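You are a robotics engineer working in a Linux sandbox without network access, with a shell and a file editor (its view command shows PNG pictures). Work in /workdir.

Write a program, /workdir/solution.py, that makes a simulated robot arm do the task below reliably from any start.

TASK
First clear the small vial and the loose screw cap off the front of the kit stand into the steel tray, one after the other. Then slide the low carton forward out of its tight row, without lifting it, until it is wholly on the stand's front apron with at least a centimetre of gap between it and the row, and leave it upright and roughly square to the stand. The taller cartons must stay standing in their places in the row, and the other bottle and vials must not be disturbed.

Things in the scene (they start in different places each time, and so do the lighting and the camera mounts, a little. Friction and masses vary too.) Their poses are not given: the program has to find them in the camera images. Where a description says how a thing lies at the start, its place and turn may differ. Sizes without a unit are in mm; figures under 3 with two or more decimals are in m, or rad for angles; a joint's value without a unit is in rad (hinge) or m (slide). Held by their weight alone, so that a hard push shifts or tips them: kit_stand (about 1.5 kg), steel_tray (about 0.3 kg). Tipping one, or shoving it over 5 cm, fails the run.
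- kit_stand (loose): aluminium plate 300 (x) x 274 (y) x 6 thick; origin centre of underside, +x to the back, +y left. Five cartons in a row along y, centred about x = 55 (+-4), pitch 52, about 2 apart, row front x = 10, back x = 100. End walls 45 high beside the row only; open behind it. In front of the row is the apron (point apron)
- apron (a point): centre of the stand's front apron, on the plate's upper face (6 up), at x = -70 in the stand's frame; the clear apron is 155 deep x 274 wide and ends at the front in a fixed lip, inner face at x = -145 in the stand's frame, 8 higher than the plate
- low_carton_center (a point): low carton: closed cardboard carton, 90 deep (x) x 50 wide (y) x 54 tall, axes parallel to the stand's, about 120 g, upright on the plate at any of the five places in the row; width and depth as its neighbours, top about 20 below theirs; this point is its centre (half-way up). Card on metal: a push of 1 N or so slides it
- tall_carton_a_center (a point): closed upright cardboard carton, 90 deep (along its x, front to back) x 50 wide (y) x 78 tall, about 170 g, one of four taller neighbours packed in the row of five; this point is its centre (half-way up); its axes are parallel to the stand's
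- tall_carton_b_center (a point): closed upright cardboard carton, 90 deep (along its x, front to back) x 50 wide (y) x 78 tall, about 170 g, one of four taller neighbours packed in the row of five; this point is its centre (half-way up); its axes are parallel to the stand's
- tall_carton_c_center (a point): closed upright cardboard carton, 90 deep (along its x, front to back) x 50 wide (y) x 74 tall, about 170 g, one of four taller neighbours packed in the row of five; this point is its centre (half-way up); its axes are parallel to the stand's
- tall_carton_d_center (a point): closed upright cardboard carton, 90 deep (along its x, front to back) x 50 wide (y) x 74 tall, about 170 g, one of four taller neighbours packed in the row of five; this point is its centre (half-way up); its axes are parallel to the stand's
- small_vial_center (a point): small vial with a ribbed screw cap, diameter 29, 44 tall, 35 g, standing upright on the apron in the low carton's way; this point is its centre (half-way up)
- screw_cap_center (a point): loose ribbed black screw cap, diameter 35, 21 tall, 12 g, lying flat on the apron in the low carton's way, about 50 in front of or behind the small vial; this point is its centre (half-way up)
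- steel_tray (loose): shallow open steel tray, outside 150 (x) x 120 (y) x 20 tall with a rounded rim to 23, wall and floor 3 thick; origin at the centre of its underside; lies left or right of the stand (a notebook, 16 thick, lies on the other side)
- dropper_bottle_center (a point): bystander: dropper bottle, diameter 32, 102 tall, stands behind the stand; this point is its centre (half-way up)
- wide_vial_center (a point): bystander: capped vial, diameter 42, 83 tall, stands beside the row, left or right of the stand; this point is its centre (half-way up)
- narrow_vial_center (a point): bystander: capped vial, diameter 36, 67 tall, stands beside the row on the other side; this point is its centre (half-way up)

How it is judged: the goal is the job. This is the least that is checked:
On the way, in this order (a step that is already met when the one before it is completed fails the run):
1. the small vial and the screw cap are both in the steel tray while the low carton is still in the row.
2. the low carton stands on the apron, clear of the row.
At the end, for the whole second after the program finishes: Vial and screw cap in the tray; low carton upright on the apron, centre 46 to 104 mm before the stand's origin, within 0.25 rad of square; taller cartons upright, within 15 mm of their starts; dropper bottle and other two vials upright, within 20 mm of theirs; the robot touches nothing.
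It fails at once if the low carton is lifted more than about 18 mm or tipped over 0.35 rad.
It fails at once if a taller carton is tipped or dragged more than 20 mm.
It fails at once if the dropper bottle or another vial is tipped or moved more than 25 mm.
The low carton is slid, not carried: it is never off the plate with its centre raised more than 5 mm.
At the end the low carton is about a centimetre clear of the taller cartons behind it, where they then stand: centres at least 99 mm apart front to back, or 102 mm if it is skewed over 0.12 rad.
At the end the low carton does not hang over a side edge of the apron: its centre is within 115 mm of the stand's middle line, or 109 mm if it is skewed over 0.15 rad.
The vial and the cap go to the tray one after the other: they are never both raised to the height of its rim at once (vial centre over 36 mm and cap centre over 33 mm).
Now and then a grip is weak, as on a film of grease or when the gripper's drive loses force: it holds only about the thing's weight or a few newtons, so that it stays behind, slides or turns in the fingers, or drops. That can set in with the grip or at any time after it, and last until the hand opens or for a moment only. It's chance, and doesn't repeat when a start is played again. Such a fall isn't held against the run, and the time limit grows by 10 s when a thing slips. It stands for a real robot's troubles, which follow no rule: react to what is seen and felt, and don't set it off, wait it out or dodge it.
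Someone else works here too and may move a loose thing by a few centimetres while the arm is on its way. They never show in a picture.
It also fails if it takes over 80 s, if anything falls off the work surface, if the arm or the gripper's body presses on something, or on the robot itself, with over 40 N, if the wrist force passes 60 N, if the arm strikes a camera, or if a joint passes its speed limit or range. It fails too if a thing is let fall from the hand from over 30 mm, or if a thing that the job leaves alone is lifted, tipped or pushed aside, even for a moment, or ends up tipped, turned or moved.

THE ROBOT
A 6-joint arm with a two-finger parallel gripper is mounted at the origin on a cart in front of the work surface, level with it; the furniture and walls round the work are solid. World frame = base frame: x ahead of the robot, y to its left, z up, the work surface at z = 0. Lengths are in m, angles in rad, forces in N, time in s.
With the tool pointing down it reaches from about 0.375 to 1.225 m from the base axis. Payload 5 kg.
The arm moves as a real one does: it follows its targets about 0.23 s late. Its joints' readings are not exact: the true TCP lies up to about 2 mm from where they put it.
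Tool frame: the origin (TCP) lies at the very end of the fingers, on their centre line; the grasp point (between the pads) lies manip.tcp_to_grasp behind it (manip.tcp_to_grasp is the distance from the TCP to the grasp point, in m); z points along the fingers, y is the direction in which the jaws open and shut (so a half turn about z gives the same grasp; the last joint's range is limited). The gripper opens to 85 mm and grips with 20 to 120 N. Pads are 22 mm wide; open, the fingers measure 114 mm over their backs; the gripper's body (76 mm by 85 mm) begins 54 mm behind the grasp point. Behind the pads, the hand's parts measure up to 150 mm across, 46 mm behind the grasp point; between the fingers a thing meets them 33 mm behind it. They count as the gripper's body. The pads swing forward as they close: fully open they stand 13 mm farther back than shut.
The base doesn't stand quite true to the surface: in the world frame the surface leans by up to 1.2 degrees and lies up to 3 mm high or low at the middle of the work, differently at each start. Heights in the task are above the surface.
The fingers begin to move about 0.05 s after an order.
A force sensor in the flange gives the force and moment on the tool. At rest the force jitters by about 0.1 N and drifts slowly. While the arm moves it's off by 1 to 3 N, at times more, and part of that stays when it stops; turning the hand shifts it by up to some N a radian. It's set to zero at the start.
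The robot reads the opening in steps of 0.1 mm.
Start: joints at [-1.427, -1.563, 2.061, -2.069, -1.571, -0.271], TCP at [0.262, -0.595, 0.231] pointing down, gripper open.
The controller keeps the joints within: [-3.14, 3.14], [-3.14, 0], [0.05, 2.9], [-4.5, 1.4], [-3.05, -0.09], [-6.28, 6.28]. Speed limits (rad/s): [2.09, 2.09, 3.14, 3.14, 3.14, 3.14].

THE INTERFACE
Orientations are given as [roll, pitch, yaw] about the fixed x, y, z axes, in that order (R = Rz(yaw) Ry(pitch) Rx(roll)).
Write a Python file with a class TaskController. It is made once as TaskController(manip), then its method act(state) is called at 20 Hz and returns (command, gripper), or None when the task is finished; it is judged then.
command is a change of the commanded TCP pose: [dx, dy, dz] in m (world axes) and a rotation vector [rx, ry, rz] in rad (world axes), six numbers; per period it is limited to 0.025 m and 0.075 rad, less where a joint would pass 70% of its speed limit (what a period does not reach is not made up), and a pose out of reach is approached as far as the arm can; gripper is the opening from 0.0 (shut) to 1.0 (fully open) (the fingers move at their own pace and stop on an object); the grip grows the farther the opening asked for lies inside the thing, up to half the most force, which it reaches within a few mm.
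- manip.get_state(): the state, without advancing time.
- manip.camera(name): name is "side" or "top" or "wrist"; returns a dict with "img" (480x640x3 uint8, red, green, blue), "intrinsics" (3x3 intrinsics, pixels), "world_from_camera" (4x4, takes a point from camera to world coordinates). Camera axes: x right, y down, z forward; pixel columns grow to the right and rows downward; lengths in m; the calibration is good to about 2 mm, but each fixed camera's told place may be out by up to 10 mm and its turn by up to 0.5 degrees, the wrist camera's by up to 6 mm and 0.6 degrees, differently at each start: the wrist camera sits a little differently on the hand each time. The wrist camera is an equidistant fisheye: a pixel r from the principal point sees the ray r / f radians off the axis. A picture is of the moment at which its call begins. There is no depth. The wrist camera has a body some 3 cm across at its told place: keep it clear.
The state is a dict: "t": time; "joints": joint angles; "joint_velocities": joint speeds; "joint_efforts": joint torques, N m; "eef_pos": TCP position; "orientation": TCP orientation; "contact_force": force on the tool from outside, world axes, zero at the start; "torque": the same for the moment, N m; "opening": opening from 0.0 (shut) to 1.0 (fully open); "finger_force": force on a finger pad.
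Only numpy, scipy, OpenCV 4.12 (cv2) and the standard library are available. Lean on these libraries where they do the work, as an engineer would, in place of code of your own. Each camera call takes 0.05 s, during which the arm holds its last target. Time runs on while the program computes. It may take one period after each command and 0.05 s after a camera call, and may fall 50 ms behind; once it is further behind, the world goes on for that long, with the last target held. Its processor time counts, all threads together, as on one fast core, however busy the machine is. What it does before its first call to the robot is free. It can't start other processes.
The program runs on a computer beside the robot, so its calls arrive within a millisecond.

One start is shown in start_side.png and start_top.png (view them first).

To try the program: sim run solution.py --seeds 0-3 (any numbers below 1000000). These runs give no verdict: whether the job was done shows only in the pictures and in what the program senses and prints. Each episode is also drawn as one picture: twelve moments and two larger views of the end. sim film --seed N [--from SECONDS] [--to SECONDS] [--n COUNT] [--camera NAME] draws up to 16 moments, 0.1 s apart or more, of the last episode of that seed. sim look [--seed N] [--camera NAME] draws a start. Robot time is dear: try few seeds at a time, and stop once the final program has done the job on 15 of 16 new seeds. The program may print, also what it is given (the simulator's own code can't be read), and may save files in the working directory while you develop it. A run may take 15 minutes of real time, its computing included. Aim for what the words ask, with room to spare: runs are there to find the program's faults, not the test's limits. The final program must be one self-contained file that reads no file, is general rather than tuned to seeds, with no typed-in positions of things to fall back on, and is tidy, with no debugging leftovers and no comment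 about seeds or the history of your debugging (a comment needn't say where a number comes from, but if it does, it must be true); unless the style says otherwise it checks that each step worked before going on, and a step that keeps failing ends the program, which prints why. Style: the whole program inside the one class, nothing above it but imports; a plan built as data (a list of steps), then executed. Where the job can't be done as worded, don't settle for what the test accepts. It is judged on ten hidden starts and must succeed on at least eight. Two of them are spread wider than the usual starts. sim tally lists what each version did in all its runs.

View /workdir/start_side.png

View /workdir/start_top.png

```bash
cd /workdir; ls -la; sim --help; nproc; python3 -V
```

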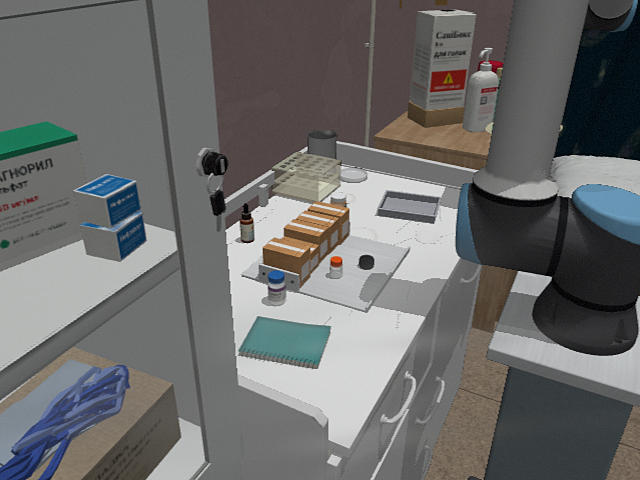

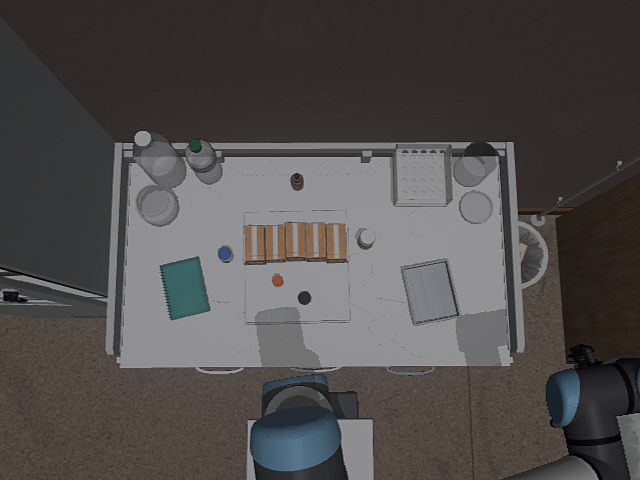

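```text
total 880
drwxr-xr-x  3 agent agent   4096 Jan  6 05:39 .
drwxr-xr-x 23 root  root    4096 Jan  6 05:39 ..
drwxr-xr-x  2 agent agent   4096 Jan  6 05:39 pics
-rw-r--r--  1 agent agent 492836 Jan  1  1970 start_side.png
-rw-r--r--  1 agent agent 389388 Jan  1  1970 start_top.png
usage: sim [-h] {run,look,film,tally} ...

positional arguments:
  {run,look,film,tally}

options:
  -h, --help            show this help message and exit
4
Python 3.13.15
```

```bash
cd /workdir; sim run --help; sim look --help; sim film --help; sim tally --help; ls pics; python3 -c "import scipy, numpy; print(scipy.__version__, numpy.__version__)"; pip list 2>/dev/null
```

```text
usage: sim run [-h] [--seeds SEEDS] [--film] program

positional arguments:
  program

options:
  -h, --help     show this help message and exit
  --seeds SEEDS
  --film
usage: sim look [-h] [--seed SEED] [--camera CAMERA]

options:
  -h, --help       show this help message and exit
  --seed SEED
  --camera CAMERA
usage: sim film [-h] [--seed SEED] [--from START] [--to STOP] [--n N]
                [--camera CAMERA]

options:
  -h, --help       show this help message and exit
  --seed SEED
  --from START
  --to STOP
  --n N
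  --camera CAMERA
usage: sim tally [-h] [program]

positional arguments:
  program

options:
  -h, --help  show this help message and exit
1.16.1 2.3.5
```

```bash
cd /workdir; for s in 1 2 3 4 5 6; do sim look --seed $s --camera top; done; sim look --seed 1 --camera wrist; sim look --seed 1 --camera side; ls pics
```

```text
picture: /workdir/pics/look_1.png
picture: /workdir/pics/look_2.png
picture: /workdir/pics/look_3.png
picture: /workdir/pics/look_4.png
picture: /workdir/pics/look_5.png
picture: /workdir/pics/look_6.png
picture: /workdir/pics/look_7.png
picture: /workdir/pics/look_8.png
look_1.png
look_2.png
look_3.png
look_4.png
look_5.png
look_6.png
look_7.png
look_8.png
```

```bash
cd /workdir; python3 -c "
import cv2,numpy as np
I=[cv2.imread(f'pics/look_{i}.png') for i in range(1,9)]
print([i.shape for i in I])
I=[cv2.resize(i,(640,480)) for i in I]
cv2.imwrite('m.png',np.vstack([np.hstack(I[0:3]),np.hstack(I[3:6]),np.hstack([I[6],I[7],I[7]*0])]))"
```

View /workdir/m.png

```text
[(480, 640, 3), (480, 640, 3), (480, 640, 3), (480, 640, 3), (480, 640, 3), (480, 640, 3), (480, 640, 3), (480, 640, 3)]
```

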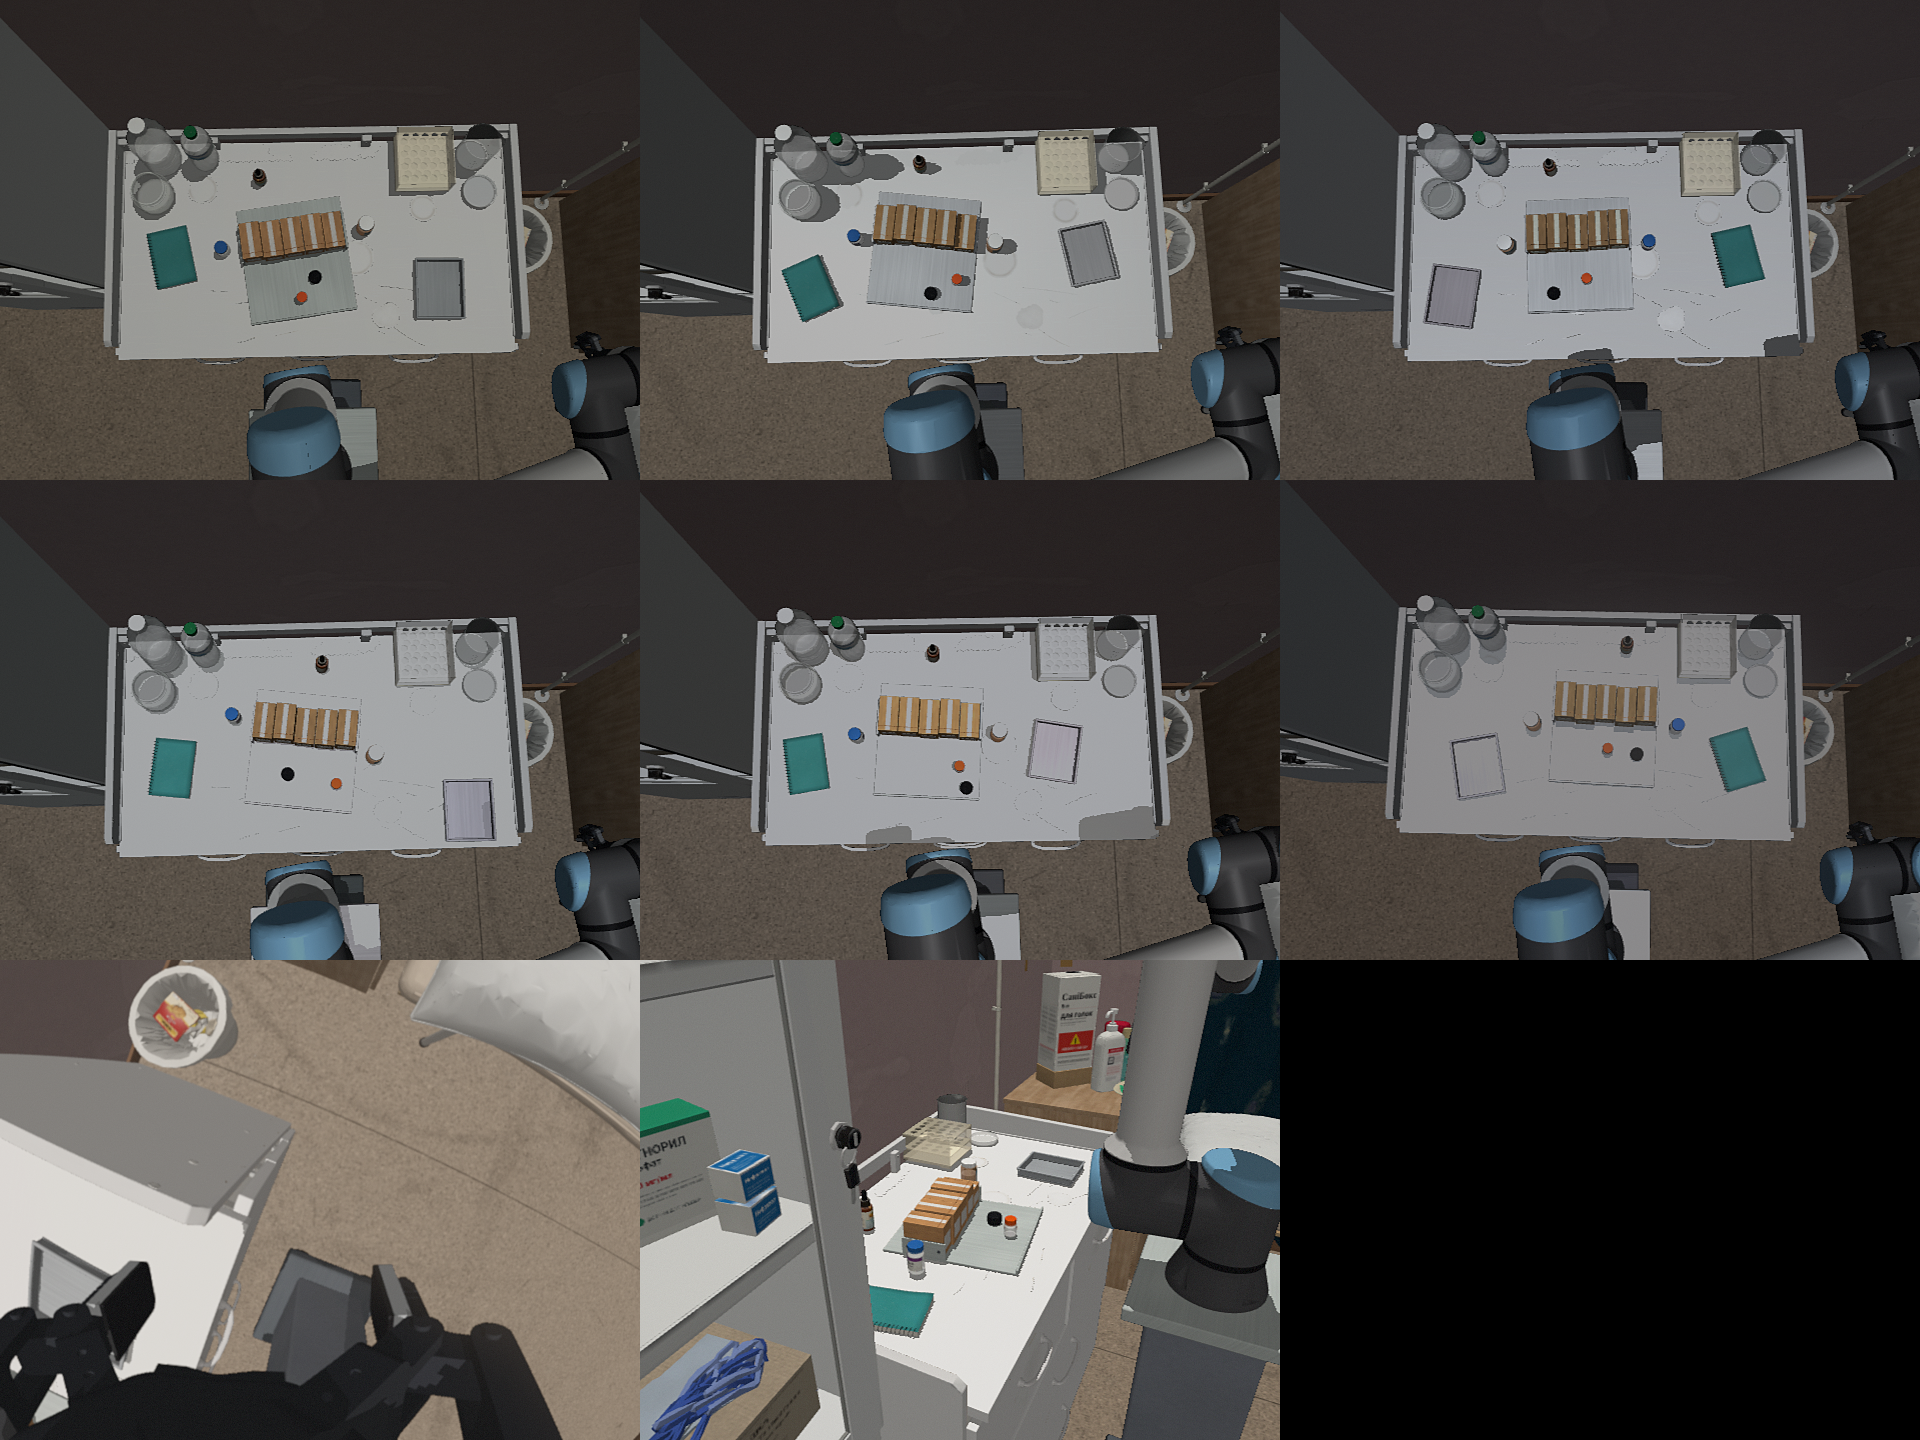

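```bash
cd /workdir; cat > dev/p1.py <<'E'
import numpy as np, pickle, cv2, time
from scipy.spatial.transform import Rotation as R
class TaskController:
    def __init__(s,m):
        s.m=m; s.g=1.0; s.log=[]; s.tr=[]
        st=m.get_state(); s.p=np.array(st['eef_pos']); s.yaw=st['orientation'][2]
        s.gen=s.run()
    def snap(s,n):
        st=s.m.get_state(); c=s.m.camera(n); s.log.append((n,st,c)); return c
    def move(s,p,yaw,v=0.3):
        p=np.array(p,float); p0=s.p.copy(); y0=s.yaw
        T=max(np.linalg.norm(p-p0)/v,abs(yaw-y0)/1.3,0.2)*1.5; n=int(np.ceil(T/.05))
        for i in range(1,n+1):
            u=i/n;u=u*u*(3-2*u); q=p0+(p-p0)*u; y=y0+(yaw-y0)*u
            d=np.r_[q-s.p,0,0,y-s.yaw]; s.p=q;s.yaw=y; yield d
        for i in range(10): yield np.zeros(6)
        print(np.round(s.st['eef_pos']-s.p,4),np.round(s.st['orientation'],4),round(s.yaw,4),np.round(s.st['contact_force'],2),np.round(s.st['joints'],2))
    def run(s):
        c=s.snap('top'); s.snap('side')
        h=cv2.cvtColor(c['img'],cv2.COLOR_RGB2HSV)
        m=((h[...,0]>8)&(h[...,0]<24)&(h[...,1]>110)&(h[...,2]>90)).astype(np.uint8)
        m=cv2.morphologyEx(m,cv2.MORPH_CLOSE,np.ones((9,9)))
        n,l,stt,ce=cv2.connectedComponentsWithStats(m); k=1+np.argmax(stt[1:,4])
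        T=c['world_from_camera']; d=T[:3,:3]@np.linalg.solve(c['intrinsics'],np.r_[ce[k],1]); P=T[:3,3]+d*(0.075-T[2,3])/d[2]
        print(P); x,y=P[:2]
        yield from s.move([x-.05,y,.22],-1.57); s.snap('wrist'); s.snap('top')
        yield from s.move([x-.05,y,.16],-1.57); s.snap('wrist')
        yield from s.move([x-.08,y,.20],0); s.snap('wrist')
        yield from s.move([x-.14,y,.12],0); s.snap('wrist'); s.snap('top'); s.snap('side')
        yield from s.move([x-.05,y,.20],1.57); s.snap('wrist')
        s.g=0
        yield from s.move([x,y,.14],1.57); s.snap('wrist')
        pickle.dump((s.log,s.tr),open(f'data/a_{x:.4f}_{y:.4f}.pkl','wb'))
    def act(s,st):
        s.st=st; s.tr.append((st,s.p.copy(),s.yaw,s.g))
        d=next(s.gen,None)
        return None if d is None else (d,s.g)
E
sim run dev/p1.py --seeds 1-4; ls data
```

```text
seed 1: ran (13.35 s)
  peaks (forces smoothed over 0.04 s; joint_speed as a share of its limit): {'wrist_N': 1.48, 'joint_speed': 0.4}
  printed:
    [0.57449012 0.05804792 0.075     ]
    [-0.0001 -0.0001  0.    ] [ 3.1416e+00 -1.0000e-04 -1.5699e+00] -1.57 [-1.92 -0.31 -0.21] [-0.23 -1.78  2.27 -2.07 -1.57  1.34]
    [-0.      0.      0.0006] [ 3.1414e+00 -1.0000e-04 -1.5700e+00] -1.57 [-1.6  -0.27  0.2 ] [-0.23 -1.71  2.34 -2.2  -1.57  1.34]
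    [ 0. -0. -0.] [ 3.1416e+00 -1.0000e-04 -1.4000e-03] 0.0 [1.62 5.54 0.15] [-0.24 -1.81  2.34 -2.1  -1.57 -0.24]
    [0.0004 0.     0.0005] [-3.1416  0.      0.    ] 0.0 [1.97 5.91 0.54] [-0.28 -1.83  2.52 -2.26 -1.57 -0.28]
    [-0.0001  0.     -0.0001] [ 3.1415e+00 -1.0000e-04  1.5686e+00] 1.57 [-3.68  9.74 -0.28] [-0.23 -1.75  2.29 -2.11 -1.57 -1.79]
    [-0.0005 -0.      0.0005] [-3.1415e+00 -1.0000e-04  1.5700e+00] 1.57 [-3.64  8.4  -0.2 ] [-0.21 -1.59  2.28 -2.26 -1.57 -1.78]
seed 2: ran (13.55 s)
  peaks (forces smoothed over 0.04 s; joint_speed as a share of its limit): {'wrist_N': 1.47, 'joint_speed': 0.4}
  printed:
    [0.6235518  0.07359015 0.075     ]
    [-0.0001 -0.0002  0.    ] [ 3.1416e+00 -1.0000e-04 -1.5699e+00] -1.57 [-0.   -1.69  0.52] [-0.18 -1.68  2.19 -2.08 -1.57  1.39]
    [-0.     -0.      0.0006] [ 3.1414e+00 -1.0000e-04 -1.5700e+00] -1.57 [-0.47 -0.93  0.41] [-0.18 -1.61  2.26 -2.21 -1.57  1.39]
    [ 0. -0. -0.] [ 3.1416e+00 -1.0000e-04 -1.4000e-03] 0.0 [-0.53  1.74 -0.53] [-0.19 -1.71  2.26 -2.12 -1.57 -0.19]
    [ 0.0004 -0.      0.0005] [ 3.1416  0.     -0.    ] 0.0 [-0.01  1.21 -0.43] [-0.21 -1.72  2.44 -2.29 -1.57 -0.21]
    [-0.0001 -0.     -0.0001] [ 3.1416e+00 -1.0000e-04  1.5686e+00] 1.57 [-3.1   1.9  -0.36] [-0.18 -1.66  2.21 -2.13 -1.57 -1.75]
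    [-0.0005 -0.      0.0005] [-3.1415e+00 -1.0000e-04  1.5700e+00] 1.57 [-2.77  1.86 -0.16] [-0.16 -1.5   2.19 -2.26 -1.57 -1.73]
seed 3: ran (13.35 s)
  peaks (forces smoothed over 0.04 s; joint_speed as a share of its limit): {'wrist_N': 1.47, 'joint_speed': 0.4}
  printed:
    [0.6022581  0.03702412 0.075     ]
    [-0.0001 -0.0002 -0.    ] [ 3.1415e+00 -1.0000e-04 -1.5699e+00] -1.57 [-0.33 -0.52 -0.62] [-0.25 -1.72  2.23 -2.08 -1.57  1.32]
    [-0.     -0.      0.0006] [ 3.1414e+00 -1.0000e-04 -1.5700e+00] -1.57 [ 0.24 -0.89 -1.04] [-0.25 -1.66  2.3  -2.21 -1.57  1.32]
    [ 0. -0. -0.] [ 3.1416e+00 -1.0000e-04 -1.4000e-03] 0.0 [-1.6  -0.24 -1.1 ] [-0.27 -1.76  2.3  -2.11 -1.57 -0.27]
    [0.0003 0.     0.0005] [ 3.1416  0.     -0.    ] 0.0 [-1.74 -0.41 -1.12] [-0.3  -1.77  2.48 -2.28 -1.57 -0.3 ]
    [-0.0001  0.     -0.0001] [ 3.1416e+00 -1.0000e-04  1.5686e+00] 1.57 [-2.72 -1.92 -0.62] [-0.25 -1.7   2.25 -2.12 -1.57 -1.82]
    [-0.0005 -0.      0.0005] [-3.1415e+00 -1.0000e-04  1.5700e+00] 1.57 [-2.15 -1.62 -0.84] [-0.23 -1.54  2.23 -2.26 -1.57 -1.8 ]
seed 4: ran (13.2 s)
  peaks (forces smoothed over 0.04 s; joint_speed as a share of its limit): {'wrist_N': 1.47, 'joint_speed': 0.4}
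  printed:
    [0.58625884 0.0131842  0.075     ]
    [-0.0001 -0.0002  0.    ] [ 3.1416e+00 -1.0000e-04 -1.5699e+00] -1.57 [-0.21  2.12  0.04] [-0.31 -1.76  2.26 -2.07 -1.57  1.26]
    [-0.     -0.      0.0006] [ 3.1414e+00 -1.0000e-04 -1.5700e+00] -1.57 [0.66 1.64 0.24] [-0.31 -1.69  2.32 -2.21 -1.57  1.26]
    [ 0. -0. -0.] [ 3.1416e+00 -1.0000e-04 -1.4000e-03] 0.0 [ 5.49 -1.4  -0.01] [-0.32 -1.8   2.33 -2.1  -1.57 -0.32]
    [ 0.0004 -0.      0.0005] [-3.1416  0.     -0.    ] 0.0 [ 4.61 -0.38  0.2 ] [-0.37 -1.81  2.51 -2.27 -1.57 -0.37]
    [-0.0001 -0.     -0.0001] [ 3.1416e+00 -1.0000e-04  1.5686e+00] 1.57 [ 6.44  3.58 -0.35] [-0.31 -1.74  2.28 -2.12 -1.57 -1.87]
    [-0.0005 -0.      0.0006] [-3.1415e+00 -1.0000e-04  1.5700e+00] 1.57 [7.69 3.08 0.51] [-0.28 -1.57  2.26 -2.26 -1.57 -1.85]
seed 1 drawn, picture: /workdir/pics/film_5_1.png
seed 2 drawn, picture: /workdir/pics/film_5_2.png
seed 3 drawn, picture: /workdir/pics/film_5_3.png
seed 4 drawn, picture: /workdir/pics/film_5_4.png
4 run
a_0.5745_0.0580.pkl
a_0.5863_0.0132.pkl
a_0.6023_0.0370.pkl
a_0.6236_0.0736.pkl
```

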